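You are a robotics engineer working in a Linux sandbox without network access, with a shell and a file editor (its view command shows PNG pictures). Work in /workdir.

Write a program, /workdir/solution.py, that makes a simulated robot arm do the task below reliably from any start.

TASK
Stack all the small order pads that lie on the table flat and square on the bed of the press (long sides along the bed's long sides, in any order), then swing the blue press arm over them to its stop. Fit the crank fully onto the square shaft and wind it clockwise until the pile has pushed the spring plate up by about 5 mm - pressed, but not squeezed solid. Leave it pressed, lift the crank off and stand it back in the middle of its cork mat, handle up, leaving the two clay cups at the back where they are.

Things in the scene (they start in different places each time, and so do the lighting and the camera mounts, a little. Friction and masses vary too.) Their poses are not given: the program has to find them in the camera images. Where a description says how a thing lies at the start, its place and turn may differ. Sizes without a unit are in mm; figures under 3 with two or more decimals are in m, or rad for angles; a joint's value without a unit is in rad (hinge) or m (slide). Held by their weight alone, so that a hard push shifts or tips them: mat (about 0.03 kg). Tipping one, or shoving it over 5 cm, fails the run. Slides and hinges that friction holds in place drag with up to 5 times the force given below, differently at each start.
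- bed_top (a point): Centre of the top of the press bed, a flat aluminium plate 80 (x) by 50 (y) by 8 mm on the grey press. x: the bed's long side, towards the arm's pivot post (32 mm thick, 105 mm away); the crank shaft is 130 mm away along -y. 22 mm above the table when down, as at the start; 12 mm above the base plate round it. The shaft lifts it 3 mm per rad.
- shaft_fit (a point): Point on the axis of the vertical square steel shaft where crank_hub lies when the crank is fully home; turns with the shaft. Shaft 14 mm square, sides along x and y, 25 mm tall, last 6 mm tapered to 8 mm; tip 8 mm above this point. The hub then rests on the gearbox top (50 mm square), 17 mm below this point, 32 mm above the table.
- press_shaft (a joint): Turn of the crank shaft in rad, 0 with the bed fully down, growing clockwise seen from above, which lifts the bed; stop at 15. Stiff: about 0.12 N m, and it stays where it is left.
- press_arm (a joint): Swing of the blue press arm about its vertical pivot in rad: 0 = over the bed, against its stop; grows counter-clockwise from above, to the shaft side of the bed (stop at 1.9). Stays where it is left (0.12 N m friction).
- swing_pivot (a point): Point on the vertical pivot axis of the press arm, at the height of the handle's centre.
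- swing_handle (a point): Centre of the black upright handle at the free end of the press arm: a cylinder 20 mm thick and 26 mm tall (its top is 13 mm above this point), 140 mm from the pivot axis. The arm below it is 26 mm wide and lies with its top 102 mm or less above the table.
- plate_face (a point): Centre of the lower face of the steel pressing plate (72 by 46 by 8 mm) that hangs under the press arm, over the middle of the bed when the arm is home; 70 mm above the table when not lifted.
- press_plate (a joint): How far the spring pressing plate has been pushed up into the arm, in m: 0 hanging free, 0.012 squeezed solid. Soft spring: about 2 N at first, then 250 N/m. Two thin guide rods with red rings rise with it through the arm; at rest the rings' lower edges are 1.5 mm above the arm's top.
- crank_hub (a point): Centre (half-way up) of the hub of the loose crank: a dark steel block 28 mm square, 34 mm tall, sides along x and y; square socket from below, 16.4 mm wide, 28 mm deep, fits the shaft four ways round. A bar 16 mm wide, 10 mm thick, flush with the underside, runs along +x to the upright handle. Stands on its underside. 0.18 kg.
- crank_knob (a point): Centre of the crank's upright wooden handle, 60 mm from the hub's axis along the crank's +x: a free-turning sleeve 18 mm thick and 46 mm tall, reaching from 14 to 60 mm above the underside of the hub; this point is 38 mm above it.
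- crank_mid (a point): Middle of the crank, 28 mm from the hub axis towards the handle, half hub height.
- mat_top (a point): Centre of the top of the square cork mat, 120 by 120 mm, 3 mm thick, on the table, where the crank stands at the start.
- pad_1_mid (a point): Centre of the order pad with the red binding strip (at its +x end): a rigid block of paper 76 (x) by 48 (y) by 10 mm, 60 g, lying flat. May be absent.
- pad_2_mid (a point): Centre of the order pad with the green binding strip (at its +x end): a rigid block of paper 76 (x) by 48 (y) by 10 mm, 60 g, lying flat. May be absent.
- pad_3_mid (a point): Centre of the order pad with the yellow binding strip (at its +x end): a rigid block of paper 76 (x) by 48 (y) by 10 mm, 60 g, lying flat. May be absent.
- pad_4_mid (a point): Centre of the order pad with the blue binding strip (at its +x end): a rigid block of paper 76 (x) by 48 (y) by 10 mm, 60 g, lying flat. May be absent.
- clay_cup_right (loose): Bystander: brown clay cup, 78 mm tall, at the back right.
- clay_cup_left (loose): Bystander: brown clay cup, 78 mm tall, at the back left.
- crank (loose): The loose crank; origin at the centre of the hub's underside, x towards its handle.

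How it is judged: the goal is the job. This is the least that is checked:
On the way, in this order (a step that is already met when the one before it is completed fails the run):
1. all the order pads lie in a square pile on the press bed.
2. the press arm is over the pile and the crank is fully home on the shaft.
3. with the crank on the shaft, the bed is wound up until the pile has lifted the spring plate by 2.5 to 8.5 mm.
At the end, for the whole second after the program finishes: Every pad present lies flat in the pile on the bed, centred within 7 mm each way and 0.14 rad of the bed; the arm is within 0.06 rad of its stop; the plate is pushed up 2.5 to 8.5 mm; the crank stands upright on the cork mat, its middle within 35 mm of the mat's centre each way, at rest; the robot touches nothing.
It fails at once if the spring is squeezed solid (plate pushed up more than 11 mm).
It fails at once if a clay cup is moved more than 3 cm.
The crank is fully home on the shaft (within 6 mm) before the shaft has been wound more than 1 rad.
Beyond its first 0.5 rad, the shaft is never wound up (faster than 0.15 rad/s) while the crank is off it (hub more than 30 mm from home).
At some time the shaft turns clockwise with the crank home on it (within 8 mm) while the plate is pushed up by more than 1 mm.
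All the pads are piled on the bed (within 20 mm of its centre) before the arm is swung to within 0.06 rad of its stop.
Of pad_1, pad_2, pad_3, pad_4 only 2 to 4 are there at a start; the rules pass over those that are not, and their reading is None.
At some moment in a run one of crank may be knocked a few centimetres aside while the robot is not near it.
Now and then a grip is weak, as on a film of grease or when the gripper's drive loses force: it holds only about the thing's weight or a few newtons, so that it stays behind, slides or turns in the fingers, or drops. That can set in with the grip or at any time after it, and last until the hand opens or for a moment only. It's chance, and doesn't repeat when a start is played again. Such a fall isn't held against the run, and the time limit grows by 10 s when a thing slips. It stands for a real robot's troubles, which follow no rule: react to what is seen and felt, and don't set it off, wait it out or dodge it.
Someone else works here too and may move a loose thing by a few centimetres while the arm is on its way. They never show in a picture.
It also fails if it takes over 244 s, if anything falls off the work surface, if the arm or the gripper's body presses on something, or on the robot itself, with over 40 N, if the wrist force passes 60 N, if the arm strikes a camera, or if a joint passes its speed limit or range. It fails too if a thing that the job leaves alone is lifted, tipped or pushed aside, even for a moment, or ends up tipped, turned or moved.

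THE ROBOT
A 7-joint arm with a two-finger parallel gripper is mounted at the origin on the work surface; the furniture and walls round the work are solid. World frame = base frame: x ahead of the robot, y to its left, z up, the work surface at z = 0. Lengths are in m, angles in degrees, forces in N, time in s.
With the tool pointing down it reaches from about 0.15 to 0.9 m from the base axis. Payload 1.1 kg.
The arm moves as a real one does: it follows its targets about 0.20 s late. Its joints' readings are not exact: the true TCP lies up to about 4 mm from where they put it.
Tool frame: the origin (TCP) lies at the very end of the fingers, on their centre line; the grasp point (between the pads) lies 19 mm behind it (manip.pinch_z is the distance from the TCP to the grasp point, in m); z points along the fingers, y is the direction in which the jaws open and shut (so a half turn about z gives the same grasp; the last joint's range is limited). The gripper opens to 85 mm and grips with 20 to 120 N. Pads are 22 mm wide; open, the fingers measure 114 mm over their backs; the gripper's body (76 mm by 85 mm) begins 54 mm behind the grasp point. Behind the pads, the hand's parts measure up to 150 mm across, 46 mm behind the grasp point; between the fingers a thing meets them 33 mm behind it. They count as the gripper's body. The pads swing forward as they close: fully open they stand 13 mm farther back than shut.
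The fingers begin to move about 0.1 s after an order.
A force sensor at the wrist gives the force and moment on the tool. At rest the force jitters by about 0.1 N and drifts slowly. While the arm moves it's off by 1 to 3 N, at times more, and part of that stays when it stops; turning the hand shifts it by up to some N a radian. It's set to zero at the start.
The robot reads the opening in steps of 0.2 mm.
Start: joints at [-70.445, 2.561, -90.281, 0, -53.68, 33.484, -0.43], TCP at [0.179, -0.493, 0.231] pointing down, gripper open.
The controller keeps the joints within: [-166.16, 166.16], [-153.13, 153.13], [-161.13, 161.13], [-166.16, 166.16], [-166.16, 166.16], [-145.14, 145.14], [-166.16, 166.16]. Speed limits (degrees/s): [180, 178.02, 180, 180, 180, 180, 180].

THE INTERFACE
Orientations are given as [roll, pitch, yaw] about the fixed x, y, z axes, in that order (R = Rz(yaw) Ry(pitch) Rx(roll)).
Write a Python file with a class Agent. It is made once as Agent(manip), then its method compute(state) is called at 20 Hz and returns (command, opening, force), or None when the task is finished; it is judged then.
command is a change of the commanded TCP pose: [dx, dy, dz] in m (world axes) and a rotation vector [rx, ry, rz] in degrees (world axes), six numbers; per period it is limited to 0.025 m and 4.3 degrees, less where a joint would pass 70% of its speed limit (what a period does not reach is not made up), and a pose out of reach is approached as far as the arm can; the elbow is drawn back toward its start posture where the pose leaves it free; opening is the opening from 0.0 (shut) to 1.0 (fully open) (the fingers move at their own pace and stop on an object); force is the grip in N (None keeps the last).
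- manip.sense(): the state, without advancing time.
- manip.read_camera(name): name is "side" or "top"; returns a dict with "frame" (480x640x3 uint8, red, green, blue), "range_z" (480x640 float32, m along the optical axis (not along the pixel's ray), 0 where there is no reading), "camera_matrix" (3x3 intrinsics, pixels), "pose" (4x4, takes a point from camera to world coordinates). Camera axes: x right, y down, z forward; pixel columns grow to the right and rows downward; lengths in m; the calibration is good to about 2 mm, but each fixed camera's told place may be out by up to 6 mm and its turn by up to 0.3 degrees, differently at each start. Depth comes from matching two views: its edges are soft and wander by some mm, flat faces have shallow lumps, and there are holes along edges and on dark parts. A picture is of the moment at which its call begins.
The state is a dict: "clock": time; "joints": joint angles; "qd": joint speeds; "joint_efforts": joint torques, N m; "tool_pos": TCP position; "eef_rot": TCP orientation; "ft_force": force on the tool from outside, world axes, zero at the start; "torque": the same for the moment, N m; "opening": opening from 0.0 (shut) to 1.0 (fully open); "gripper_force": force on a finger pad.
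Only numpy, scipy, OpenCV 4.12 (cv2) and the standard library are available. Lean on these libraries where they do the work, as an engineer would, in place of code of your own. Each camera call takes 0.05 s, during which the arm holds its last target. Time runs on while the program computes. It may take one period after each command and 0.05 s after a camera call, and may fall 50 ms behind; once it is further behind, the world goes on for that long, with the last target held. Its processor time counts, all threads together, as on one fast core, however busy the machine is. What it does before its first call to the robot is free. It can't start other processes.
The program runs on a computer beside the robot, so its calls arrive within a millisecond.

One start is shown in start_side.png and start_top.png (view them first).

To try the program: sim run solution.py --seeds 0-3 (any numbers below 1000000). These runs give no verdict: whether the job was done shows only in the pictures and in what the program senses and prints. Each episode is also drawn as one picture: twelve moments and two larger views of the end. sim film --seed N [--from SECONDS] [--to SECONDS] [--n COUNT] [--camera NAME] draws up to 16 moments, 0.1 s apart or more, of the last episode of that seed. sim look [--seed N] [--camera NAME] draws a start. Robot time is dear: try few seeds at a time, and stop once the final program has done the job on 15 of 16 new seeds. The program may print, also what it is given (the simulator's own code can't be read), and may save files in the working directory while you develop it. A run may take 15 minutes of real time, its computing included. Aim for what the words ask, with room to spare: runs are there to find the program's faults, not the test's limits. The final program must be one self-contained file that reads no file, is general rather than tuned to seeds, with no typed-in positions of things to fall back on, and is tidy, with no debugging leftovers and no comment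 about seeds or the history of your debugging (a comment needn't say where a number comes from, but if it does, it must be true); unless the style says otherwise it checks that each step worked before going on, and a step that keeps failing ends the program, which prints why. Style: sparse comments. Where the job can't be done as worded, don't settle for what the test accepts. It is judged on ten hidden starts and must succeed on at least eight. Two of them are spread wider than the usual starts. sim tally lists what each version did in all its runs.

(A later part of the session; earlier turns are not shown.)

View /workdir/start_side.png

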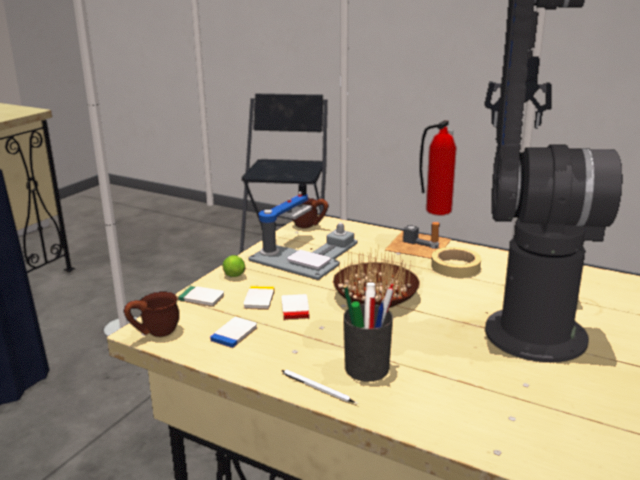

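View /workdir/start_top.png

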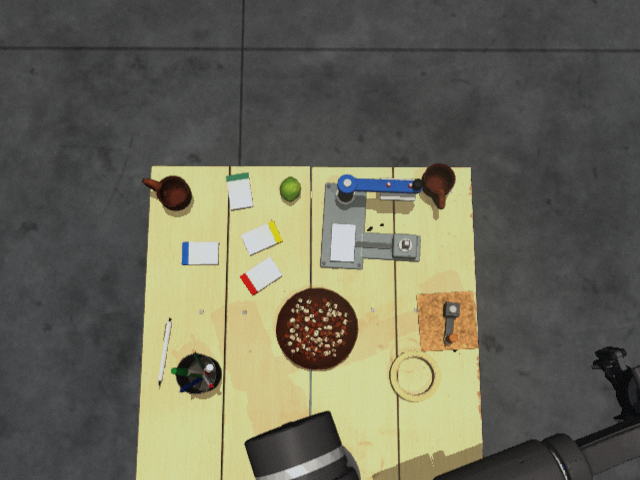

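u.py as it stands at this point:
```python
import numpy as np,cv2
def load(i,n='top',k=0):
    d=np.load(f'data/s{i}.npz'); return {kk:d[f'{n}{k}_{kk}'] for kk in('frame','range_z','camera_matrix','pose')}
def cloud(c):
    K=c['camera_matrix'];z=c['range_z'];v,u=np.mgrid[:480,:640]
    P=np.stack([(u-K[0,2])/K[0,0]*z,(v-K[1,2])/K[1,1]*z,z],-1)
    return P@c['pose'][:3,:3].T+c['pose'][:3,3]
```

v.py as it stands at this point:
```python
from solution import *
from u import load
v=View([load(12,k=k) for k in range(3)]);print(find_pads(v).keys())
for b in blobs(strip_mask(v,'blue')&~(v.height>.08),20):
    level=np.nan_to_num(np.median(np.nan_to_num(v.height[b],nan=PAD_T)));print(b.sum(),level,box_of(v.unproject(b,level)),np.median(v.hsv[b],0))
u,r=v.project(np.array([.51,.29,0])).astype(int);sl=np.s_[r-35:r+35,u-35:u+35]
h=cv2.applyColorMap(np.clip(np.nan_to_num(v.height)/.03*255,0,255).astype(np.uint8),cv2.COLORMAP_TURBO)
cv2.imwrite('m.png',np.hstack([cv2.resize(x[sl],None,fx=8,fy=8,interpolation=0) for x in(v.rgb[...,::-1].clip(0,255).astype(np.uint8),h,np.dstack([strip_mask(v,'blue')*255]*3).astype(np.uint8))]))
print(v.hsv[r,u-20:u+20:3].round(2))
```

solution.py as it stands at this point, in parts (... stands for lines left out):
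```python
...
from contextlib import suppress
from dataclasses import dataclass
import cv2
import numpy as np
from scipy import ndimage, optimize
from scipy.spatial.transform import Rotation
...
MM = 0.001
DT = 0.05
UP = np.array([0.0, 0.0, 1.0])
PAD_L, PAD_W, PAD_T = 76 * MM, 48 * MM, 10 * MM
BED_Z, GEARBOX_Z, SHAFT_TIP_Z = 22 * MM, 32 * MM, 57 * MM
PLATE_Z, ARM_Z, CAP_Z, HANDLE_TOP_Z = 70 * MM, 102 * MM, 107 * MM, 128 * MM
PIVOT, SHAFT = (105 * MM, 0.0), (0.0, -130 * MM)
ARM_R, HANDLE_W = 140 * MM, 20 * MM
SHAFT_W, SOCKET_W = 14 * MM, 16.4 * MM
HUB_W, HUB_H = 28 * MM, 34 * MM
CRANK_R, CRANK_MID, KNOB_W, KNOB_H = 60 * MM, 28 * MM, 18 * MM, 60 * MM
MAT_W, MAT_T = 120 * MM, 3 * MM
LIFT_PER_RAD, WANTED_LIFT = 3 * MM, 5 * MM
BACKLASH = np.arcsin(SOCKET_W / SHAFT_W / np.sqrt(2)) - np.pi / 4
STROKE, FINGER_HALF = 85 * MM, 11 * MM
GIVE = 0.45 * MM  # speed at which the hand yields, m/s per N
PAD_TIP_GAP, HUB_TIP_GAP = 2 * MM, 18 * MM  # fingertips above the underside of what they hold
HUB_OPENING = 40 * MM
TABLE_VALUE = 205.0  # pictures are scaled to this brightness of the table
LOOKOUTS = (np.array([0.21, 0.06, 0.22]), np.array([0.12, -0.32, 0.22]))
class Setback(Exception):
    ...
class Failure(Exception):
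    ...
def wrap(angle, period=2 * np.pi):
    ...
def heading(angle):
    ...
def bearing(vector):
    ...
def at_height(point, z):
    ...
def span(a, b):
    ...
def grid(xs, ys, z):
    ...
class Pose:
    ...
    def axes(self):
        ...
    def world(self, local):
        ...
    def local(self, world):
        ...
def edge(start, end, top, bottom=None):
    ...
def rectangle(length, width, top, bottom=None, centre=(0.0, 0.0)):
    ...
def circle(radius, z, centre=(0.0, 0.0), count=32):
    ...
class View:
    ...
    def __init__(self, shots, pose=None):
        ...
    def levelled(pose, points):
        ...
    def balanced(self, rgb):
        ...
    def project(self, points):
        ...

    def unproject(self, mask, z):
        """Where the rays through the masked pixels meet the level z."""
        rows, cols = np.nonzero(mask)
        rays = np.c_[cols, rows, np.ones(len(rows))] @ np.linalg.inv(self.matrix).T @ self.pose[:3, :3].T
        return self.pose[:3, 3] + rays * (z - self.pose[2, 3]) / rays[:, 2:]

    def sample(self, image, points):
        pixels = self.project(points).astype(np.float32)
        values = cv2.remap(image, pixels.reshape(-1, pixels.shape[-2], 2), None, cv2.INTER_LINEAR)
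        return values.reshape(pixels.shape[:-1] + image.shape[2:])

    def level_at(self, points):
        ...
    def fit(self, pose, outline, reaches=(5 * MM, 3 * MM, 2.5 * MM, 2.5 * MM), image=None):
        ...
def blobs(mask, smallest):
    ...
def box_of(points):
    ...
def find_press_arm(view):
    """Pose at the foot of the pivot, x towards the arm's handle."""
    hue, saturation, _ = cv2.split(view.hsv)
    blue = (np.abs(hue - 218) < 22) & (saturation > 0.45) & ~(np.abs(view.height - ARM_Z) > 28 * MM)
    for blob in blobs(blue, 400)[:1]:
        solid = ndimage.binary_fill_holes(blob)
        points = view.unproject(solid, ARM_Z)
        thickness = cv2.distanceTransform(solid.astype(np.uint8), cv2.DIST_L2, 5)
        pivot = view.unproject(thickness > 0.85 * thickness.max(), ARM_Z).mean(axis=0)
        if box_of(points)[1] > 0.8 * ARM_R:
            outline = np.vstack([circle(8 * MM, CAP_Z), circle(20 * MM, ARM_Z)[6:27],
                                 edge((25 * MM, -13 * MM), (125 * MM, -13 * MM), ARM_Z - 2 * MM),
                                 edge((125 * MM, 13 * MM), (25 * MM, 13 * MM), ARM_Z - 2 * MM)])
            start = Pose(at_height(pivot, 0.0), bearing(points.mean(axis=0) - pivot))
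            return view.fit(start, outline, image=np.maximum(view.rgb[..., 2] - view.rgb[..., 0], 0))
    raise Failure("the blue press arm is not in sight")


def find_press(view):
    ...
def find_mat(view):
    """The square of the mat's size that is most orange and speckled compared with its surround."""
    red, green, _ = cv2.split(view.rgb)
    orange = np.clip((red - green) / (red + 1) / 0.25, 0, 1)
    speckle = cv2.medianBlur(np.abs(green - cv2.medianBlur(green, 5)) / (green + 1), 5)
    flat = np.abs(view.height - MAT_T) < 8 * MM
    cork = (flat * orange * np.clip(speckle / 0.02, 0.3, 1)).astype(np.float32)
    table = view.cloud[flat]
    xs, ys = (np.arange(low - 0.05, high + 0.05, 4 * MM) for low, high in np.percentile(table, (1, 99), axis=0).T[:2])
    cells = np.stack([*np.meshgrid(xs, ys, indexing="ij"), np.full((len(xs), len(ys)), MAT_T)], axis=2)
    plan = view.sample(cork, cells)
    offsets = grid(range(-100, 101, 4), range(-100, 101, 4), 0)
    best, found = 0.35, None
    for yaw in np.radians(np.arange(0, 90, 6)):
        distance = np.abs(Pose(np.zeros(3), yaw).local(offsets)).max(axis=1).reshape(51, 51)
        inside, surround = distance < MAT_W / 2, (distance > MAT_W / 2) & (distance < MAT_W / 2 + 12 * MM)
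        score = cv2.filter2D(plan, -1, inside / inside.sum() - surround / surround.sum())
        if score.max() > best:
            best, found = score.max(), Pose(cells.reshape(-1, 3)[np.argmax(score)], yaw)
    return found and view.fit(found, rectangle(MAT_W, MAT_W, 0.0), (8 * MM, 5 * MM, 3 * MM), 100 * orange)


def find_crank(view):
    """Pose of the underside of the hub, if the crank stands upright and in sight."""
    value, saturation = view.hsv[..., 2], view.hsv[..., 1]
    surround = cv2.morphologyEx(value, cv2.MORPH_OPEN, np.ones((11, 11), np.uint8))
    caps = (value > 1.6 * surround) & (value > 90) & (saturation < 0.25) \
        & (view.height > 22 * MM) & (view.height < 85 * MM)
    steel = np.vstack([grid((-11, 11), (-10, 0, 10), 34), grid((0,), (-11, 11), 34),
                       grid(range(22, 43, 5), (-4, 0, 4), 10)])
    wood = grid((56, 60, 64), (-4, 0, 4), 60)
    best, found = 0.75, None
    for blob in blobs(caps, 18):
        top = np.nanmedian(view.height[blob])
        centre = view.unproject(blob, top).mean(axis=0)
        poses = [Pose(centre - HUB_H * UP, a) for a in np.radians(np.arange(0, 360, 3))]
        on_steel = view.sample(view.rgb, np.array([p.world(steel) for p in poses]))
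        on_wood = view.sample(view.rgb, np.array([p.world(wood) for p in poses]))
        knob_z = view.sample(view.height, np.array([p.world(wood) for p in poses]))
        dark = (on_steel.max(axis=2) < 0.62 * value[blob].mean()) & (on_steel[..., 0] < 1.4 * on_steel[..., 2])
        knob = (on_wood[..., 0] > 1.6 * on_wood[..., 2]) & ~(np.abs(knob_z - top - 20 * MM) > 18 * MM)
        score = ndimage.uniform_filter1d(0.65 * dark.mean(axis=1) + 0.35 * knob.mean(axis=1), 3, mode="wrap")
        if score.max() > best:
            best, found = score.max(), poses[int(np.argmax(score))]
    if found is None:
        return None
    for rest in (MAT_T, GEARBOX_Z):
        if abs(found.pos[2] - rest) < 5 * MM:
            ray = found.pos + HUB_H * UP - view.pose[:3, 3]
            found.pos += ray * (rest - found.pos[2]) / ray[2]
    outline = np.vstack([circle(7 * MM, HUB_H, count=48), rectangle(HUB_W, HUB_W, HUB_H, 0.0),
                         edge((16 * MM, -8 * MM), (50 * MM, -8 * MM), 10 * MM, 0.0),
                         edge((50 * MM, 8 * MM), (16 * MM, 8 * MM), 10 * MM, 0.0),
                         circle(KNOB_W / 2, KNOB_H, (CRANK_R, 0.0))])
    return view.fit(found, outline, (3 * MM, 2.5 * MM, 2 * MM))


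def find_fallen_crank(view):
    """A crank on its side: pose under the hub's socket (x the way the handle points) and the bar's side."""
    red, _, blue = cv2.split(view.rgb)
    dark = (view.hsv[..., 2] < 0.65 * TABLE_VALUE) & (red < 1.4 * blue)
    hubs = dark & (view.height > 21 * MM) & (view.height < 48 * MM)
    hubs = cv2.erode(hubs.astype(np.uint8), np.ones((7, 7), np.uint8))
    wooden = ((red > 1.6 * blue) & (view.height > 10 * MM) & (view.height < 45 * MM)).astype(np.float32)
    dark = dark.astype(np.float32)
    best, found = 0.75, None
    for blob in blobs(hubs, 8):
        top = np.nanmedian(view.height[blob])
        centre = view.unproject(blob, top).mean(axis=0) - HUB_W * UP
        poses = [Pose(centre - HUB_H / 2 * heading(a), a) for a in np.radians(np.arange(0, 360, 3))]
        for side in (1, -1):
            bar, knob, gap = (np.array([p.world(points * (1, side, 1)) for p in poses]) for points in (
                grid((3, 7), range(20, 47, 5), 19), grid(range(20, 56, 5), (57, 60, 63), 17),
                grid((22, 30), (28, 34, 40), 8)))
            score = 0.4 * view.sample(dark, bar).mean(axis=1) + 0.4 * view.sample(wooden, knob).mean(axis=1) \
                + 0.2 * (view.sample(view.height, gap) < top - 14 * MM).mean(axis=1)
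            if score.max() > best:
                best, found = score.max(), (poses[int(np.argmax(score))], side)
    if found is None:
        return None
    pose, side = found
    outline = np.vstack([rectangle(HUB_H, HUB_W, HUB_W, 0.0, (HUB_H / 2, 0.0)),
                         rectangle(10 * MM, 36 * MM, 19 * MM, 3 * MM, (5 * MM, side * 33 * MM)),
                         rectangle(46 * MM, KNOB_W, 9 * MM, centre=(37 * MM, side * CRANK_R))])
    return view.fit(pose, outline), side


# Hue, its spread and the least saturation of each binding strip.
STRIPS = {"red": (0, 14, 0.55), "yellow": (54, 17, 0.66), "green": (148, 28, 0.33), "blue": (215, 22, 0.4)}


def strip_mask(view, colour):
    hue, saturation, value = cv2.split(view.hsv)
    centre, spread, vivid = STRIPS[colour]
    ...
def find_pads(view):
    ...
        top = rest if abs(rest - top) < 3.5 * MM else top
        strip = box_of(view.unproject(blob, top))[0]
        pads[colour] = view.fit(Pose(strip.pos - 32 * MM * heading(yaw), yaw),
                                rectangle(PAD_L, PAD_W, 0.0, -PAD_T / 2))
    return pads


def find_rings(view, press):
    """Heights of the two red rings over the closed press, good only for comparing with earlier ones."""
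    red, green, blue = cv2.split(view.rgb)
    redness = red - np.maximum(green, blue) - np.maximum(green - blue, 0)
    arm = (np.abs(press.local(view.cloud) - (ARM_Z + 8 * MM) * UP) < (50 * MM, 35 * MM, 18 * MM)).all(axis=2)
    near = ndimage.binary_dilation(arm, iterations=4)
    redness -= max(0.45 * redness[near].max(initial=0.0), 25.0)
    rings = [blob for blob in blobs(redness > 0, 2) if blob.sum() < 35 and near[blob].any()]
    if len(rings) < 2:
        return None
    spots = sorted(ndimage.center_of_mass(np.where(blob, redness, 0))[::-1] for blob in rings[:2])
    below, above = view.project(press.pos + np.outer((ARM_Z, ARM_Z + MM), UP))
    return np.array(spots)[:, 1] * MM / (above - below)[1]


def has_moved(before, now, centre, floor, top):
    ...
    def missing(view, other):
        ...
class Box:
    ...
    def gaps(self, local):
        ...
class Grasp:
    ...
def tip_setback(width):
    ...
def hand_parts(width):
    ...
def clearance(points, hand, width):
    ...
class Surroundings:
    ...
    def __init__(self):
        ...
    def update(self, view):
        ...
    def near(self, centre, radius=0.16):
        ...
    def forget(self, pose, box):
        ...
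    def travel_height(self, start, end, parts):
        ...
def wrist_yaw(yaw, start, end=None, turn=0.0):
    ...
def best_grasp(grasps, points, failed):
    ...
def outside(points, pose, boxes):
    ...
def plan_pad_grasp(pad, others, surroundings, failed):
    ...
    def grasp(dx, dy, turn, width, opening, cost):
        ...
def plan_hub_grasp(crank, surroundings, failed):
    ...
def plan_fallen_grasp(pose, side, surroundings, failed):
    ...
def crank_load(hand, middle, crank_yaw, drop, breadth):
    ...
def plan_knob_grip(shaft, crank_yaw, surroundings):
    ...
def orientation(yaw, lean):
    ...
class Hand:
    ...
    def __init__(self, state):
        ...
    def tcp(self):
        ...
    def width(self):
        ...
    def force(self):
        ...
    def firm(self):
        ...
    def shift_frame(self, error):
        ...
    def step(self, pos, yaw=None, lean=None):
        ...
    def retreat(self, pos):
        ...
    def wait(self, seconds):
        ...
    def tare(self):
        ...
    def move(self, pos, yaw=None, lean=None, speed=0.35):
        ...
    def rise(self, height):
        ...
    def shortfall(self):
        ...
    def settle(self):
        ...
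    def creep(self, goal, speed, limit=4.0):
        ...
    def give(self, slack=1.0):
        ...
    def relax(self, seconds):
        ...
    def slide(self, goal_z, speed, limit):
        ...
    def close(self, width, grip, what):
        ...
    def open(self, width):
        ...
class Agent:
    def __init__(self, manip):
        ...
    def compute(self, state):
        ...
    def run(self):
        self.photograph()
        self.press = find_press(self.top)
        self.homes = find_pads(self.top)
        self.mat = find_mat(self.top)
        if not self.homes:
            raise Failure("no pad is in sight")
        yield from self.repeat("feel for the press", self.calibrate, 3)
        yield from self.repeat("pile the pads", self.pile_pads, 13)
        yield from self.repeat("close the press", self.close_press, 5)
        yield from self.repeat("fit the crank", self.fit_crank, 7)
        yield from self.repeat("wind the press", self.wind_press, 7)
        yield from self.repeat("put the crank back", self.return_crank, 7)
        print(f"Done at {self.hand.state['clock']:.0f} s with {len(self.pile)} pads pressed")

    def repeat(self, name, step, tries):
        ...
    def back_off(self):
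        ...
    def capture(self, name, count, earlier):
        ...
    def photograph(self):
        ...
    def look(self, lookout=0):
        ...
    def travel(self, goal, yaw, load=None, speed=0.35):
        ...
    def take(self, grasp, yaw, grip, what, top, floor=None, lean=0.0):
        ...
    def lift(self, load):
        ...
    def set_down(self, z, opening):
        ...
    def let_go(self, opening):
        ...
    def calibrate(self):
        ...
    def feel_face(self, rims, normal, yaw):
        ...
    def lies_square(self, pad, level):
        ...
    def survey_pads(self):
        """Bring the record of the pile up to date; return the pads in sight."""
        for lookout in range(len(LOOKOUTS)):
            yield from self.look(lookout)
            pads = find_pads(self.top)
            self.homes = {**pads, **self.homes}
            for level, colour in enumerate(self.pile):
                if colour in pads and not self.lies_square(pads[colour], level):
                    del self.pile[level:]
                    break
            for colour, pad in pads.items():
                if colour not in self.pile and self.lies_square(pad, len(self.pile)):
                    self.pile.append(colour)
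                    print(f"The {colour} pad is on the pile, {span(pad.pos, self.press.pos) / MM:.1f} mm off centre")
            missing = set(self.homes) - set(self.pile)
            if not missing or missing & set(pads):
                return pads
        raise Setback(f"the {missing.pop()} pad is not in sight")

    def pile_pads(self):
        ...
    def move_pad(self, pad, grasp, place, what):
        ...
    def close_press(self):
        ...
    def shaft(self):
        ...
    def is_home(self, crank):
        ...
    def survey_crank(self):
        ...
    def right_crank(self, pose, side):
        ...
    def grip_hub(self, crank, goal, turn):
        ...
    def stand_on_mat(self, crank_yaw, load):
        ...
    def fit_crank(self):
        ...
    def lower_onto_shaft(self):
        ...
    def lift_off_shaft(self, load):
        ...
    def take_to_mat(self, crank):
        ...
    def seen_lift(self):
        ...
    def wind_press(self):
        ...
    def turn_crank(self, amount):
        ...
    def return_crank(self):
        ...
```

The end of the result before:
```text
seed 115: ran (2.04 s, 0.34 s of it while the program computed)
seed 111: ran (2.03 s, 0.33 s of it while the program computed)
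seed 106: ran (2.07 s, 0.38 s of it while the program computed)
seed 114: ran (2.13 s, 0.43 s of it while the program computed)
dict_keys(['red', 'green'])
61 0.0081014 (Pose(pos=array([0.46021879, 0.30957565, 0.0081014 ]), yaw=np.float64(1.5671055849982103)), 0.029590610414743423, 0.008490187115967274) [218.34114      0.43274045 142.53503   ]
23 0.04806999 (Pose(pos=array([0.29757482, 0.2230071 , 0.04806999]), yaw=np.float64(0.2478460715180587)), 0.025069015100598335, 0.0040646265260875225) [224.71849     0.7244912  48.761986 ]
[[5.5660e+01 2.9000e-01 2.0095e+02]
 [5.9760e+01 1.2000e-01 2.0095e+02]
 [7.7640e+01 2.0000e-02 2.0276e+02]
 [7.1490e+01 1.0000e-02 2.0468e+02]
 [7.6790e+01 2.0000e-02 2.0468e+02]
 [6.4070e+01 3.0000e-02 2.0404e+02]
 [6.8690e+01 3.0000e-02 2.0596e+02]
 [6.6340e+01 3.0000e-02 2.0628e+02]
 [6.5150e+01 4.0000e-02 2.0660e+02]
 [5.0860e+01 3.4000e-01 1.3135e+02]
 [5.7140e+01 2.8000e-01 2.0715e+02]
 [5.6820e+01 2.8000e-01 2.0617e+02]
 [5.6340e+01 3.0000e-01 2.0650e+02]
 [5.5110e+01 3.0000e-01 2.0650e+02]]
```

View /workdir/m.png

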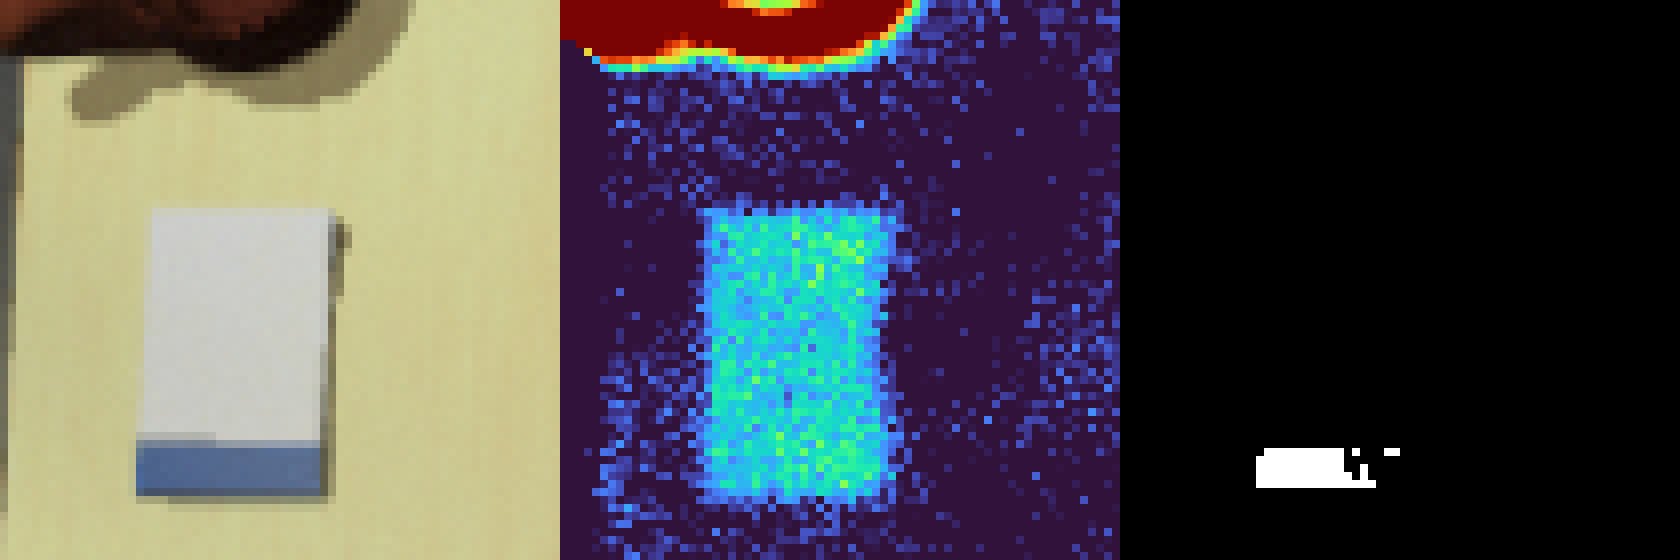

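```bash
cd /workdir; mkdir -p looks; cat > grab2.py <<'E'
import pickle,os
class Agent:
    def __init__(s,m): s.m=m
    def compute(s,st):
        sh=[s.m.read_camera('top') for _ in range(2)]
        pickle.dump(sh,open('/workdir/looks/%d.pk'%int(abs(sh[0]['pose'][:3,3]).sum()*1e7),'wb'))
E
sim run grab2.py --seeds 200-259 | tail -1; ls looks | wc -l
cat > st.py <<'E'
import pickle,glob,sys
from solution import *
from u import load
S=[(f,pickle.load(open(f,'rb'))) for f in sorted(glob.glob('looks/*.pk'))]+[(f'data{i}',[load(i,k=k) for k in range(2)]) for i in range(16)]
tiles=[];rows=[]
for f,sh in S:
    v=View(sh)
    try: pr=find_press(v)
    except Failure as e: print(f,e);continue
    m=find_mat(v);c=find_crank(v);pads=find_pads(v)
    hm=cv2.medianBlur(np.nan_to_num(v.height),5);L=pr.local(v.cloud)
    k=(abs(hm-.01)<.004)&(L[...,1]>.052)&(v.cloud[...,0]>.33)
    k=cv2.morphologyEx(k.astype(np.uint8),cv2.MORPH_OPEN,np.ones((11,11),np.uint8));n=k.sum()/780
    sat={kk[0]:round(float(np.median(v.sample(v.hsv,p.world(grid((31,33),range(-15,16,5),0)))[:,1])),2) for kk,p in pads.items()}
    a=find_press_arm(v);asat=np.median(v.sample(v.hsv,a.world(grid(range(30,70,5),(-5,0,5),100)))[:,1])
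    st=cap=zz=-1
    if c: st=np.median(v.sample(v.hsv,c.world(grid((-11,11),(-10,0,10),34)))[:,2]);cap=np.median(v.sample(v.hsv,c.world(grid((-2,2),(-2,2),34)))[:,2]);zz=c.pos[2]
    flag=(round(n)!=len(pads)) or c is None or m is None or abs(zz-.003)>1e-4
    if flag or min(sat.values())<.5 or asat<.65 or st/cap>.48: print(f,'FLAG' if flag else '','%.1f'%n,sat,'arm %.2f steel %.0f cap %.0f'%(asat,st,cap),m is not None)
    if flag: tiles.append(cv2.resize(v.rgb[130:400,120:520,::-1].clip(0,255).astype(np.uint8),None,fx=1.5,fy=1.5))
    rows.append([*pr.pos[:2],wrap(pr.yaw),wrap(a.yaw-pr.yaw-np.pi),*(m.pos[:2] if m else (np.nan,)*2)])
print(len(rows),np.nanmin(rows,0).round(2),np.nanmax(rows,0).round(2))
if tiles:
    while len(tiles)%3: tiles.append(tiles[0]*0)
    cv2.imwrite('m.png',np.vstack([np.hstack(tiles[i:i+3]) for i in range(0,min(len(tiles),12),3)]))
E
python3 st.py
```

View /workdir/m.png

```text
60 run
60
looks/15832868.pk  2.9 {'y': 0.81, 'g': 0.4, 'b': 0.63} arm 0.72 steel 96 cap 204 True
looks/15894969.pk  1.8 {'r': 0.8, 'y': 0.84} arm 0.69 steel 97 cap 192 True
looks/15920659.pk FLAG 3.2 {'r': 0.88, 'y': 0.92, 'g': 0.53, 'b': 0.78} arm 0.78 steel 88 cap 208 True
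looks/15941838.pk FLAG 2.4 {'r': 0.75, 'g': 0.4, 'b': 0.67} arm 0.71 steel 91 cap 196 True
looks/16003766.pk  2.7 {'r': 0.77, 'g': 0.4, 'b': 0.63} arm 0.69 steel 93 cap 226 True
looks/16035905.pk  3.6 {'r': 0.77, 'y': 0.81, 'g': 0.34, 'b': 0.52} arm 0.61 steel 104 cap 206 True
looks/16045288.pk  2.9 {'r': 0.88, 'g': 0.55, 'b': 0.79} arm 0.80 steel 94 cap 183 True
looks/16048371.pk FLAG 3.1 {'r': 0.71, 'y': 0.81, 'g': 0.4, 'b': 0.69} arm 0.66 steel 82 cap 190 True
looks/16089776.pk  3.8 {'r': 0.8, 'y': 0.85, 'g': 0.46, 'b': 0.65} arm 0.73 steel 96 cap 204 True
looks/16107757.pk FLAG 3.5 {'r': 0.89, 'y': 0.93, 'g': 0.55, 'b': 0.79} arm 0.79 steel 95 cap 185 True
looks/16118216.pk  3.6 {'r': 0.77, 'y': 0.83, 'g': 0.43, 'b': 0.65} arm 0.72 steel 90 cap 235 True
looks/16127688.pk  3.7 {'r': 0.9, 'y': 0.93, 'g': 0.56, 'b': 0.79} arm 0.79 steel 84 cap 174 True
looks/16153153.pk  3.7 {'r': 0.81, 'y': 0.85, 'g': 0.38, 'b': 0.6} arm 0.68 steel 99 cap 227 True
looks/16160083.pk  2.7 {'r': 0.8, 'g': 0.43, 'b': 0.65} arm 0.69 steel 87 cap 194 True
looks/16163122.pk  1.7 {'r': 0.77, 'g': 0.39} arm 0.67 steel 92 cap 215 True
looks/16174909.pk  2.8 {'r': 0.8, 'g': 0.42, 'b': 0.69} arm 0.76 steel 94 cap 220 True
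looks/16181715.pk  2.0 {'r': 0.77, 'b': 0.58} arm 0.63 steel 94 cap 208 True
looks/16238103.pk  3.8 {'r': 0.75, 'y': 0.81, 'g': 0.41, 'b': 0.59} arm 0.69 steel 102 cap 185 True
looks/16240414.pk  2.0 {'y': 0.93, 'b': 0.8} arm 0.80 steel 94 cap 195 True
looks/16343771.pk FLAG 3.4 {'r': 0.75, 'y': 0.82, 'g': 0.35, 'b': 0.6} arm 0.67 steel 99 cap 211 True
looks/16373267.pk  1.5 {'g': 0.44, 'b': 0.69} arm 0.75 steel 82 cap 177 True
looks/16393427.pk  2.7 {'r': 0.86, 'g': 0.53, 'b': 0.77} arm 0.77 steel 88 cap 174 True
looks/16397373.pk  2.8 {'r': 0.79, 'y': 0.85, 'b': 0.59} arm 0.65 steel 81 cap 151 True
looks/16400992.pk  3.8 {'r': 0.83, 'y': 0.86, 'g': 0.45, 'b': 0.67} arm 0.78 steel 89 cap 196 True
looks/16437214.pk FLAG 3.4 {'r': 0.89, 'y': 0.92, 'g': 0.54, 'b': 0.79} arm 0.79 steel 77 cap 194 True
looks/16457571.pk FLAG 2.8 {'r': 0.89, 'y': 0.94, 'g': 0.55, 'b': 0.8} arm 0.80 steel 96 cap 192 True
looks/16501060.pk  3.6 {'r': 0.89, 'y': 0.94, 'g': 0.54, 'b': 0.8} arm 0.80 steel 92 cap 186 True
looks/16568222.pk FLAG 1.9 {'b': 0.62} arm 0.69 steel 87 cap 205 True
looks/16593023.pk  2.9 {'r': 0.74, 'y': 0.82, 'g': 0.45} arm 0.72 steel 88 cap 196 True
data9 FLAG 3.4 {'r': 0.9, 'y': 0.92, 'g': 0.54, 'b': 0.8} arm 0.80 steel 82 cap 199 True
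data12 FLAG 2.7 {'r': 0.64, 'g': 0.52} arm 0.79 steel 78 cap 178 True
76 [ 0.42 -0.11 -0.12  1.35  0.31 -0.28] [ 0.52  0.04  0.12  1.79  0.43 -0.18]
```

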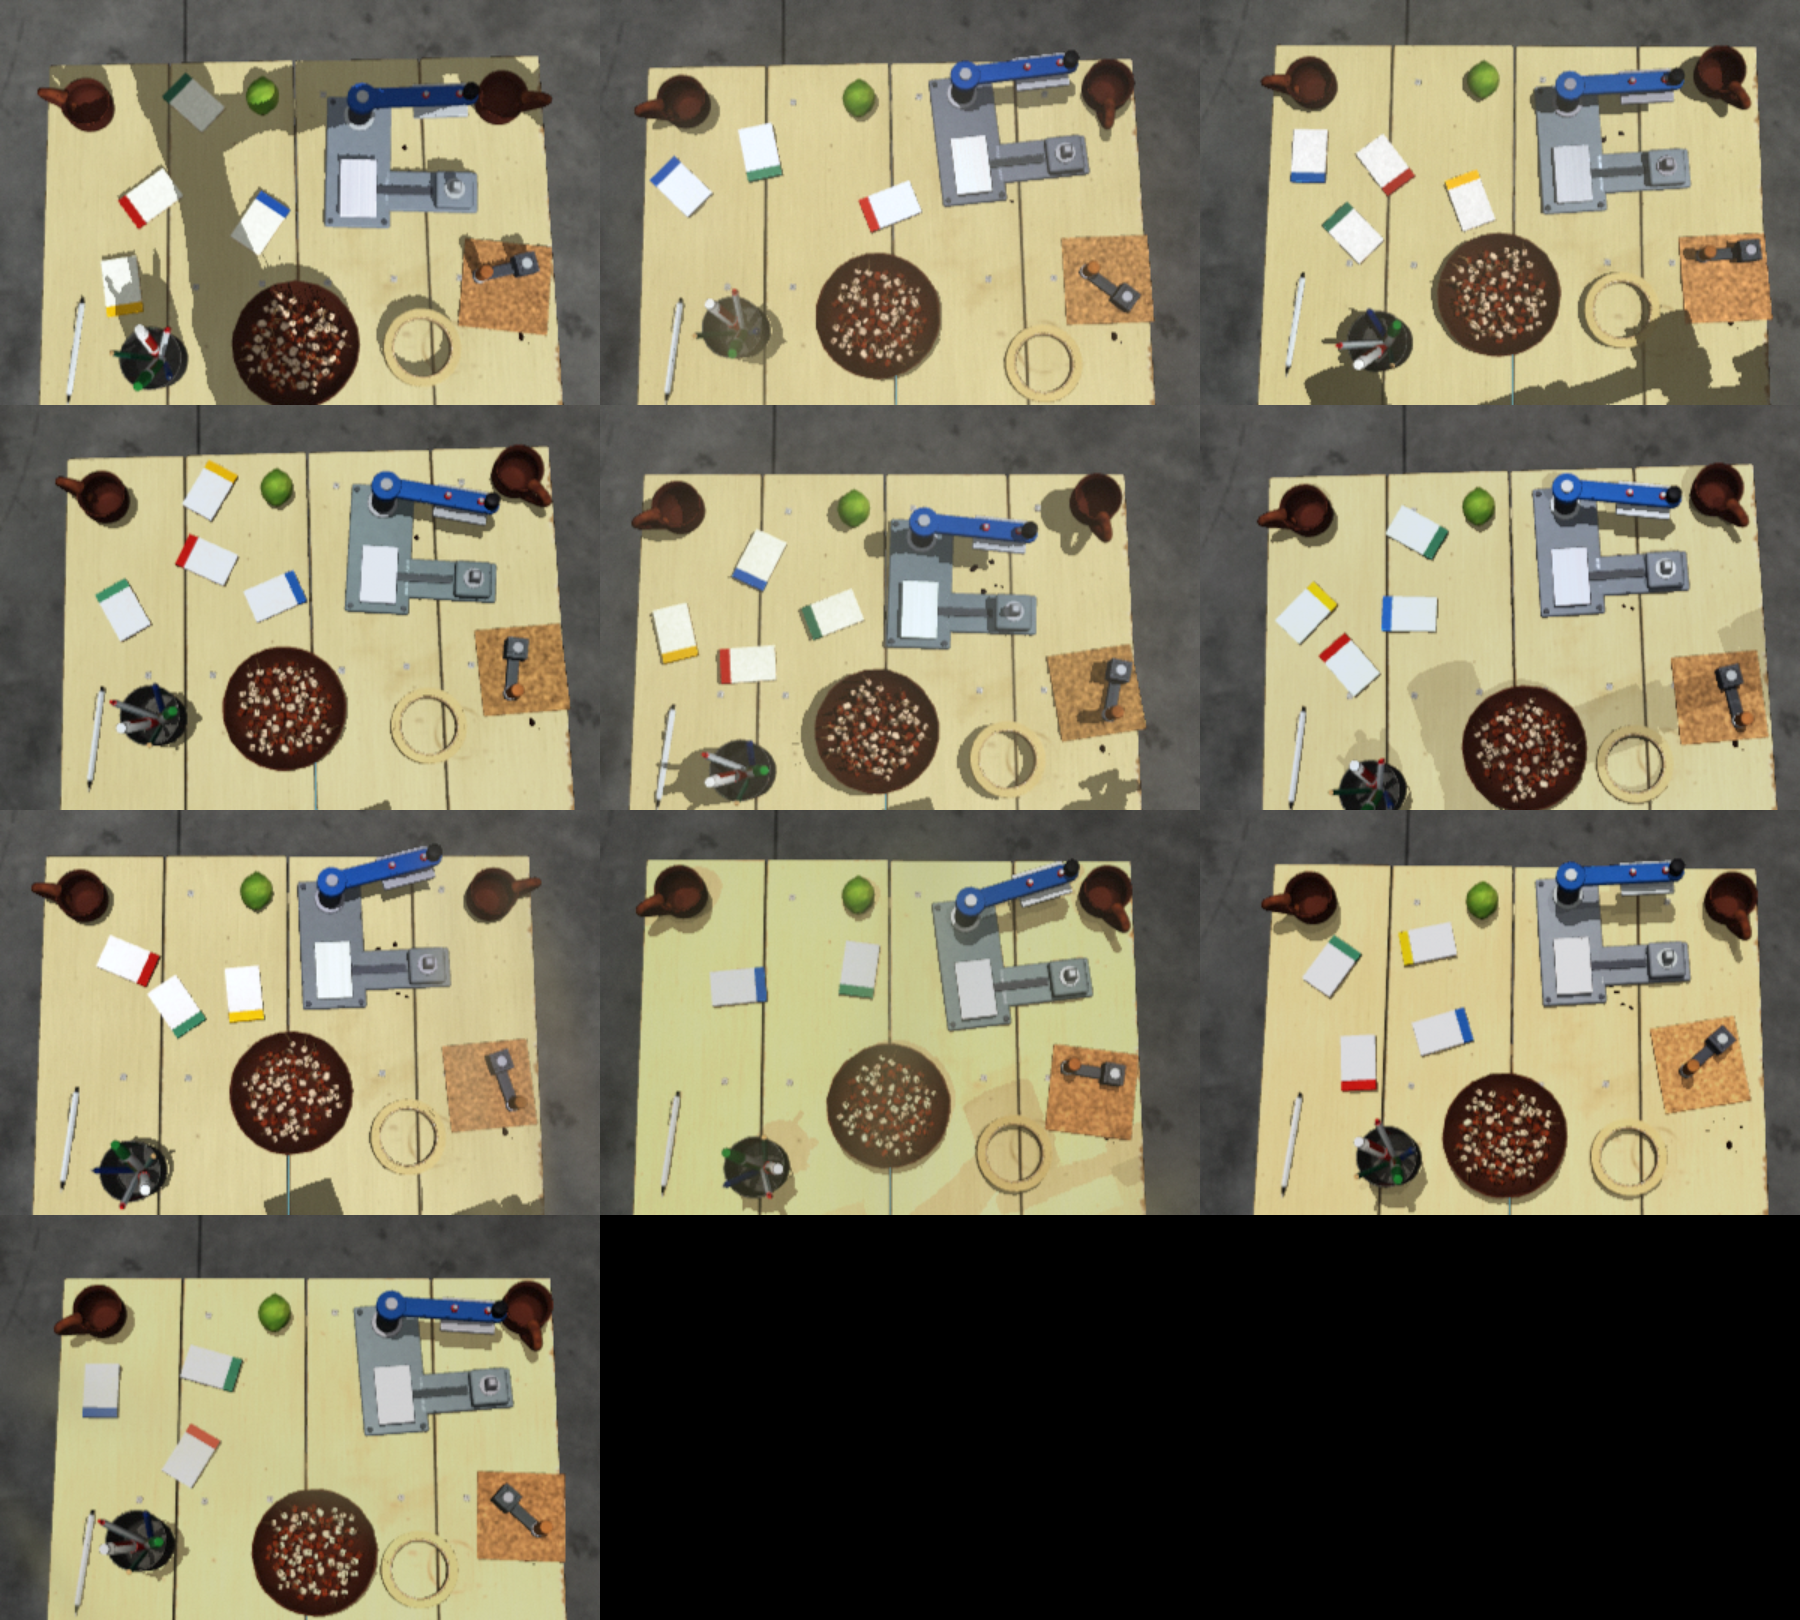

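```bash
cd /workdir; cp solution.py old/v1.py; python3 - <<'E'
s=open('solution.py').read()
def rep(a,b,n=1):
    global s
    assert s.count(a)==n,(a,s.count(a)); s=s.replace(a,b)
a=s.index("# Hue, its spread");b=s.index("def find_rings")
s=s[:a]+'''# Hue of each binding strip, its spread, and saturations to try in turn, since glare washes a strip out.
STRIPS = {"red": (2, 16, (0.6, 0.42, 0.28)), "yellow": (54, 17, (0.68, 0.56, 0.46)),
          "green": (142, 38, (0.34, 0.24, 0.15)), "blue": (215, 24, (0.45, 0.3, 0.18))}
STRIP_X = 32 * MM


def confirm_pad(view, pose):
    """Fit a pad to the picture, or return None unless white paper lies there at a pad's height."""
    paper = grid(range(-32, 19, 5), range(-18, 19, 6), 0)
    _, saturation, value = view.sample(view.hsv, pose.world(paper)).T
    top = view.level_at(pose.world(paper))
    if not (np.mean((saturation < 0.22) & (value > 60)) > 0.7 and PAD_T / 2 < top < PLATE_Z
            and abs(top - pose.pos[2]) < 15 * MM):
        return None
    rests = np.r_[PAD_T, BED_Z + PAD_T * np.arange(1, 5)]
    rest = rests[np.argmin(np.abs(rests - top))]
    start = Pose(view.along_ray(pose.pos, rest if abs(rest - top) < 3.5 * MM else top), pose.yaw)
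    return view.fit(start, rectangle(PAD_L, PAD_W, 0.0, -PAD_T / 2))


def pad_by_strip(view, colour):
    hue, saturation, value = cv2.split(view.hsv)
    centre, spread, saturations = STRIPS[colour]
    coloured = (np.abs(wrap(hue - centre, 360)) < spread) & (value > 30) & ~(view.height > 80 * MM)
    for least in saturations:
        for blob in blobs(coloured & (saturation > least), 45):
            level = np.median(np.nan_to_num(view.height[blob]))
            strip, length, width = box_of(view.unproject(blob, level))
            if level > 4 * MM and 40 * MM < length < 58 * MM and 7 * MM < width < 22 * MM:
                sides = [Pose(strip.pos - STRIP_X * heading(yaw), yaw) for yaw in strip.yaw + np.array([-1, 1]) * np.pi / 2]
                pads = [pad for pad in (confirm_pad(view, side) for side in sides) if pad]
                if pads:
                    return max(pads, key=lambda pad: (round(pad.pos[2] / PAD_T), view.sample(view.hsv, [pad.pos])[0, 2]))
    return None


def pads_by_shape(view, press):
    """White slabs of a pad's size on the table, with the strip colour that fits each best."""
    x, y, _ = cv2.split(press.local(view.cloud))
    on_press = ((np.abs(x - 37 * MM) < 98 * MM) & (np.abs(y) < 50 * MM)) \\
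        | ((np.abs(x) < 34 * MM) & (np.abs(y + 85 * MM) < 85 * MM))
    slabs = (np.abs(cv2.medianBlur(np.nan_to_num(view.height), 5) - PAD_T) < 5 * MM) & ~on_press
    slabs = cv2.morphologyEx(slabs.astype(np.uint8), cv2.MORPH_OPEN, np.ones((9, 9), np.uint8))
    strip = grid((30, 32, 34), range(-18, 19, 6), 0)
    for blob in blobs(slabs, 500):
        box, length, width = box_of(view.unproject(blob, PAD_T))
        if abs(length - PAD_L) < 12 * MM and abs(width - PAD_W) < 12 * MM:
            box = view.fit(box, rectangle(PAD_L, PAD_W, 0.0), (7 * MM, 4 * MM))
            ends = [Pose(box.pos, box.yaw + flip) for flip in (0.0, np.pi)]
            pad = confirm_pad(view, min(ends, key=lambda end: view.sample(view.rgb, end.world(strip)).min(axis=1).mean()))
            if pad:
                tint = np.median(view.sample(view.rgb, pad.world(strip)), axis=0)
                hue = cv2.cvtColor(tint[None, None], cv2.COLOR_RGB2HSV)[0, 0, 0]
                yield min(STRIPS, key=lambda colour: abs(wrap(STRIPS[colour][0] - hue, 360))), pad


def find_pads(view, press):
    """Pose of the top face of each pad in sight, x towards its strip, by the strip's colour."""
    pads = {colour: pad for colour in STRIPS if (pad := pad_by_strip(view, colour))}
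    for colour, pad in pads_by_shape(view, press):
        if all(span(pad.pos, known.pos) > 30 * MM for known in pads.values()):
            pads.setdefault(colour, pad)
    return pads


'''+s[b:]
rep('''                sides = [Pose(strip.pos - STRIP_X * heading(yaw), yaw) for yaw in strip.yaw + np.array([-1, 1]) * np.pi / 2]
                pads = [pad for pad in (confirm_pad(view, side) for side in sides) if pad]
                if pads:
                    return max(pads, key=lambda pad: (round(pad.pos[2] / PAD_T), view.sample(view.hsv, [pad.pos])[0, 2]))
''','''                sides = [Pose(strip.pos - STRIP_X * heading(yaw), yaw)
                         for yaw in (strip.yaw - np.pi / 2, strip.yaw + np.pi / 2)]
                pads = [pad for side in sides if (pad := confirm_pad(view, side))]
                if pads:
                    return max(pads, key=lambda pad: view.sample(view.hsv, [pad.pos])[0, 2] + pad.pos[2] / MM)
''')
rep('''            pad = confirm_pad(view, min(ends, key=lambda end: view.sample(view.rgb, end.world(strip)).min(axis=1).mean()))
''','''            pad = confirm_pad(view, max(ends, key=lambda end: view.sample(view.hsv, end.world(strip))[:, 1].mean()))
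''')
rep('''    def sample(self, image, points):''','''    def along_ray(self, point, z):
        """The point at height z that shows at the same pixel."""
        ray = point - self.pose[:3, 3]
        return point + ray * (z - point[2]) / ray[2]

    def sample(self, image, points):''')
rep('''            ray = found.pos + HUB_H * UP - view.pose[:3, 3]
            found.pos += ray * (rest - found.pos[2]) / ray[2]
''','''            found.pos = view.along_ray(found.pos + HUB_H * UP, rest + HUB_H) - HUB_H * UP
''')
rep("find_pads(self.top)","find_pads(self.top, self.press)",2)
rep("(saturation > 0.45) & ~(np.abs(view.height - ARM_Z)","(saturation > 0.3) & ~(np.abs(view.height - ARM_Z)")
rep("caps = (value > 1.6 * surround) & (value > 90)","caps = (value > 1.3 * surround) & (value > 70)")
a=s.index("    best, found = 0.75, None\n    for blob in blobs(caps");b=s.index("    if found is None:\n        return None\n    for rest")
s=s[:a]+'''    best, found = 1.45, None
    for blob in blobs(caps, 15):
        top = np.nanmedian(view.height[blob])
        centre = view.unproject(blob, top).mean(axis=0)
        poses = [Pose(centre - HUB_H * UP, a) for a in np.radians(np.arange(0, 360, 3))]
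        body, handle = (np.array([p.world(points) for p in poses]) for points in (steel, wood))
        colours = view.sample(view.rgb, body)
        dark = (colours.max(axis=2) < 0.8 * value[blob].mean()) & (colours[..., 0] < 1.3 * colours[..., 2]) \\
            & ~(np.abs(view.sample(view.height, body) - body[..., 2]) > 16 * MM)
        knob = is_wood(view.sample(view.rgb, handle)) \\
            & ~(np.abs(view.sample(view.height, handle) - top - 20 * MM) > 18 * MM)
        score = ndimage.uniform_filter1d(dark.mean(axis=1) + knob.mean(axis=1), 3, mode="wrap")
        if score.max() > best:
            best, found = score.max(), poses[int(np.argmax(score))]
'''+s[b:]
rep('''def find_crank(view):''','''def is_wood(rgb):
    return (rgb[..., 0] > 1.3 * rgb[..., 2]) & (rgb[..., 0] > 1.15 * rgb[..., 1])


def find_crank(view):''')
rep("wooden = ((red > 1.6 * blue) & (","wooden = (is_wood(view.rgb) & (")
open('solution.py','w').write(s)
E
awk 'length>120{print FNR": "length}' solution.py
cat > st2.py <<'E'
import pickle,glob,sys,time,importlib.util
from solution import *
import solution
sys.path.insert(0,'old');import v1
from u import load
S=[(f,pickle.load(open(f,'rb'))) for f in sorted(glob.glob('looks/*.pk'))]+[(f'data{i}',[load(i,k=k) for k in range(2)]) for i in range(16)]
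yy,xx=np.mgrid[:480,:640];ns=nt=0;T=0
for f,sh in S:
    v=View(sh);pr=find_press(v);m=find_mat(v);c=find_crank(v);t=time.process_time();pads=find_pads(v,pr);T+=time.process_time()-t
    o=v1.find_pads(v);oc=v1.find_crank(v);bad=[]
    if set(o)!=set(pads): bad.append(f'old {list(o)} new {list(pads)}')
    bad+=[k+' shift' for k in pads if k in o and span(o[k].pos,pads[k].pos)>6e-4]
    if c is None or span(c.pos,oc.pos)>5e-4 or abs(wrap(c.yaw-oc.yaw))>.02: bad.append('crank diff')
    sp=list(pads_by_shape(v,pr));nt+=len(pads);ns+=len(sp)
    bad+=['shape '+k for k,p in sp if k not in pads or span(p.pos,pads[k].pos)>1.2e-3]
    if find_fallen_crank(v): bad.append('fallen')
    for name,tgt in [('crank',c),('press',pr),('arm',Pose(pr.world((.105,-.05,.1)),0))]+list(pads.items()):
        u,r=v.project(tgt.pos);g=np.exp(-((xx-u)**2+(yy-r)**2)/(2*45**2))[...,None]
        s2=[dict(s,frame=np.clip(s['frame']*(1-.5*g)+g*np.array([98,96,90]),0,255).astype(np.uint8)) for s in sh];w=View(s2,v.pose)
        try: p2=find_press(w)
        except Failure as e: bad.append(name+':nopress');continue
        P=find_pads(w,p2)
        if set(P)-set(pads): bad.append(name+':extra')
        chk=[('press',p2,pr,1e-3)]+[(k,P.get(k),pads[k],1.5e-3) for k in pads]
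        if name=='crank': chk+=[('crank',find_crank(w),c,1.2e-3),('mat',find_mat(w),m,3e-3)]
        for n,a,b,tol in chk:
            if a is None or span(a.pos,b.pos)>tol or (n!='mat' and abs(wrap(a.yaw-b.yaw))>.05): bad.append(name+':'+n+('' if a is None else '~'))
    if bad: print(f,bad,flush=True)
print(nt,ns,T/len(S))
for f in glob.glob('keep/*'):
    v=View(pickle.load(open(f,'rb')));print(f,find_crank(v) is not None,find_fallen_crank(v) is not None)
E
python3 st2.py
```

```text
looks/15780329.pk ['arm:nopress']
looks/15832868.pk ['crank:mat']
looks/15877607.pk ['arm:nopress']
looks/15894969.pk ['arm:nopress']
looks/15919596.pk ['crank:mat', 'arm:nopress']
looks/15920659.pk ['arm:nopress']
looks/15941838.pk ['crank:mat', 'arm:nopress']
looks/15949561.pk ['arm:nopress']
looks/15951670.pk ['crank:mat']
looks/16003766.pk ['crank:mat']
looks/16035905.pk ['arm:nopress']
looks/16048371.pk ['arm:nopress']
looks/16152140.pk ['crank:mat']
looks/16153153.pk ['arm:nopress']
looks/16160083.pk ['crank:mat', 'arm:nopress']
looks/16163122.pk ['arm:nopress']
looks/16174909.pk ['crank:mat']
looks/16181715.pk ['crank:mat', 'arm:nopress']
looks/16187985.pk ['crank:mat']
looks/16238103.pk ['crank:mat', 'arm:nopress']
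looks/16252389.pk ['crank:mat']
looks/16343771.pk ['shape green', 'crank:mat', 'arm:green~', 'green:green~', 'blue:blue~']
looks/16343832.pk ['crank:mat']
looks/16397373.pk ['arm:nopress']
looks/16400992.pk ['crank:mat']
looks/16405820.pk ['green:green~']
looks/16457571.pk ["old ['red', 'yellow', 'green', 'blue'] new ['red', 'yellow', 'green']", 'crank:mat']
looks/16504326.pk ['crank:mat']
looks/16568222.pk ["old ['blue'] new ['green', 'blue']", 'arm:nopress']
looks/16593023.pk ['crank:mat', 'arm:nopress']
data2 ['shape green', 'red:green~', 'green:green~']
data6 ['crank:mat', 'arm:nopress']
data8 ['arm:nopress']
data10 ['crank:mat']
data11 ['crank:mat']
data12 ["old ['red', 'green'] new ['red', 'green', 'blue']", 'arm:nopress']
data14 ['arm:nopress', 'green:green~', 'blue:green~']
236 236 0.17118585685526533
keep/4584_-3_115.7_top.sh False True
keep/4584_-3_117.9_top.sh False True
keep/4584_-3_110.3_top.sh False True
keep/4828_-509_135.4_top.sh True False
keep/4621_-767_191.9_top.sh False True
keep/4584_-3_112.5_top.sh False True
```

```bash
cd /workdir; python3 - <<'E'
s=open('solution.py').read()
s=s.replace("(saturation > 0.3) & ~(np.abs(view.height - ARM_Z)","(saturation > 0.2) & ~(np.abs(view.height - ARM_Z)").replace("best, found = 0.35, None","best, found = 0.15, None")
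open('solution.py','w').write(s)
s=open('st2.py').read()
s=s.replace("else '~'))","else '~%.1f/%.2f'%(span(a.pos,b.pos)*1e3,wrap(a.yaw-b.yaw))))").replace("['shape '+k for","['shape %s %.1f'%(k,span(p.pos,pads[k].pos)*1e3) for")
s=s.replace("    if find_fallen","    if span(find_press_arm(v).world((.14,0,0)),v1.find_press_arm(v).world((.14,0,0)))>1e-3 or span(pr.pos,v1.find_press(v).pos)>3e-4: bad.append('arm diff')\n    if find_fallen")
open('st2.py','w').write(s)
E
python3 st2.py | head -30
```

```text
looks/16343771.pk ['shape green 3.6', 'arm:green~4.1/0.01', 'green:green~5.7/0.00', 'blue:blue~2.4/0.00']
looks/16405820.pk ['green:green~63.1/-3.10']
looks/16457571.pk ["old ['red', 'yellow', 'green', 'blue'] new ['red', 'yellow', 'green']"]
looks/16568222.pk ["old ['blue'] new ['green', 'blue']"]
data2 ['shape green 4.4', 'red:green~3.4/-0.01', 'green:green~4.8/-0.02']
data12 ["old ['red', 'green'] new ['red', 'green', 'blue']"]
data14 ['green:green~63.0/3.11', 'blue:green~63.0/3.12']
236 236 0.16755331707894727
keep/4584_-3_115.7_top.sh False True
keep/4584_-3_117.9_top.sh False True
keep/4584_-3_110.3_top.sh False True
keep/4828_-509_135.4_top.sh True False
keep/4621_-767_191.9_top.sh False True
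keep/4584_-3_112.5_top.sh False True
```

```bash
cd /workdir; cat > v.py <<'E'
import pickle,glob
from solution import *
R=[]
for f in sorted(glob.glob('looks/*.pk'))[:30]:
    v=View(pickle.load(open(f,'rb')))
    for k,p in find_pads(v,find_press(v)).items():
        if k in('red','yellow'):
            xs=np.arange(18,32,.25);pr=v.sample(v.rgb,p.world(grid(xs,range(-15,16,5),0)))[:,2].reshape(len(xs),-1).mean(1);g=np.maximum(-np.gradient(pr),0)**3;R.append(g@xs/g.sum())
print(np.percentile(R,[5,25,50,75,95]))
E
python3 v.py
```

```text
[23.72431812 24.02001191 24.23042571 24.5428848  24.74165155]
```

```bash
cd /workdir; python3 - <<'E'
s=open('solution.py').read()
def rep(a,b,n=1):
    global s
    assert s.count(a)==n,(a,s.count(a)); s=s.replace(a,b)
rep("STRIP_X = 32 * MM\n","""STRIP_X = 31 * MM
STRIP_EDGE = edge((24 * MM, -PAD_W / 2), (24 * MM, PAD_W / 2), 0.0)
PAD_OUTLINE = np.vstack([rectangle(PAD_L, PAD_W, 0.0, -PAD_T / 2), STRIP_EDGE, STRIP_EDGE])
""")
rep("view.fit(start, rectangle(PAD_L, PAD_W, 0.0, -PAD_T / 2))","view.fit(start, PAD_OUTLINE, (6 * MM, 4 * MM, 2.5 * MM, 2.5 * MM))")
rep("key=lambda pad: view.sample(view.hsv, [pad.pos])[0, 2] + pad.pos[2] / MM)","key=lambda pad: step_down(view, pad))")
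rep('''def pad_by_strip(''','''def step_down(view, pad):
    """How clearly the surface falls away all round a pad."""
    ring = pad.world(rectangle(PAD_L + 14 * MM, PAD_W + 14 * MM, 0.0)[:, :3])
    return np.clip(np.nan_to_num(pad.pos[2] - view.sample(view.height, ring)), 0.0, PAD_T).mean()


def pad_by_strip(''')
open('solution.py','w').write(s)
s=open('st2.py').read().replace(">6e-4]",">1.2e-3]").replace("[k+' shift' for","[k+' shift %.1f'%(span(o[k].pos,pads[k].pos)*1e3) for");open('st2.py','w').write(s)
E
python3 st2.py | head -20; awk 'length>120{print FNR": "length}' solution.py
```

```text
looks/16035905.pk ['yellow shift 1.4']
looks/16457571.pk ["old ['red', 'yellow', 'green', 'blue'] new ['red', 'yellow', 'green']"]
looks/16568222.pk ["old ['blue'] new ['green', 'blue']"]
data12 ["old ['red', 'green'] new ['red', 'green', 'blue']"]
236 236 0.1880409481842116
keep/4584_-3_115.7_top.sh False True
keep/4584_-3_117.9_top.sh False True
keep/4584_-3_110.3_top.sh False True
keep/4828_-509_135.4_top.sh True False
keep/4621_-767_191.9_top.sh False True
keep/4584_-3_112.5_top.sh False True
```

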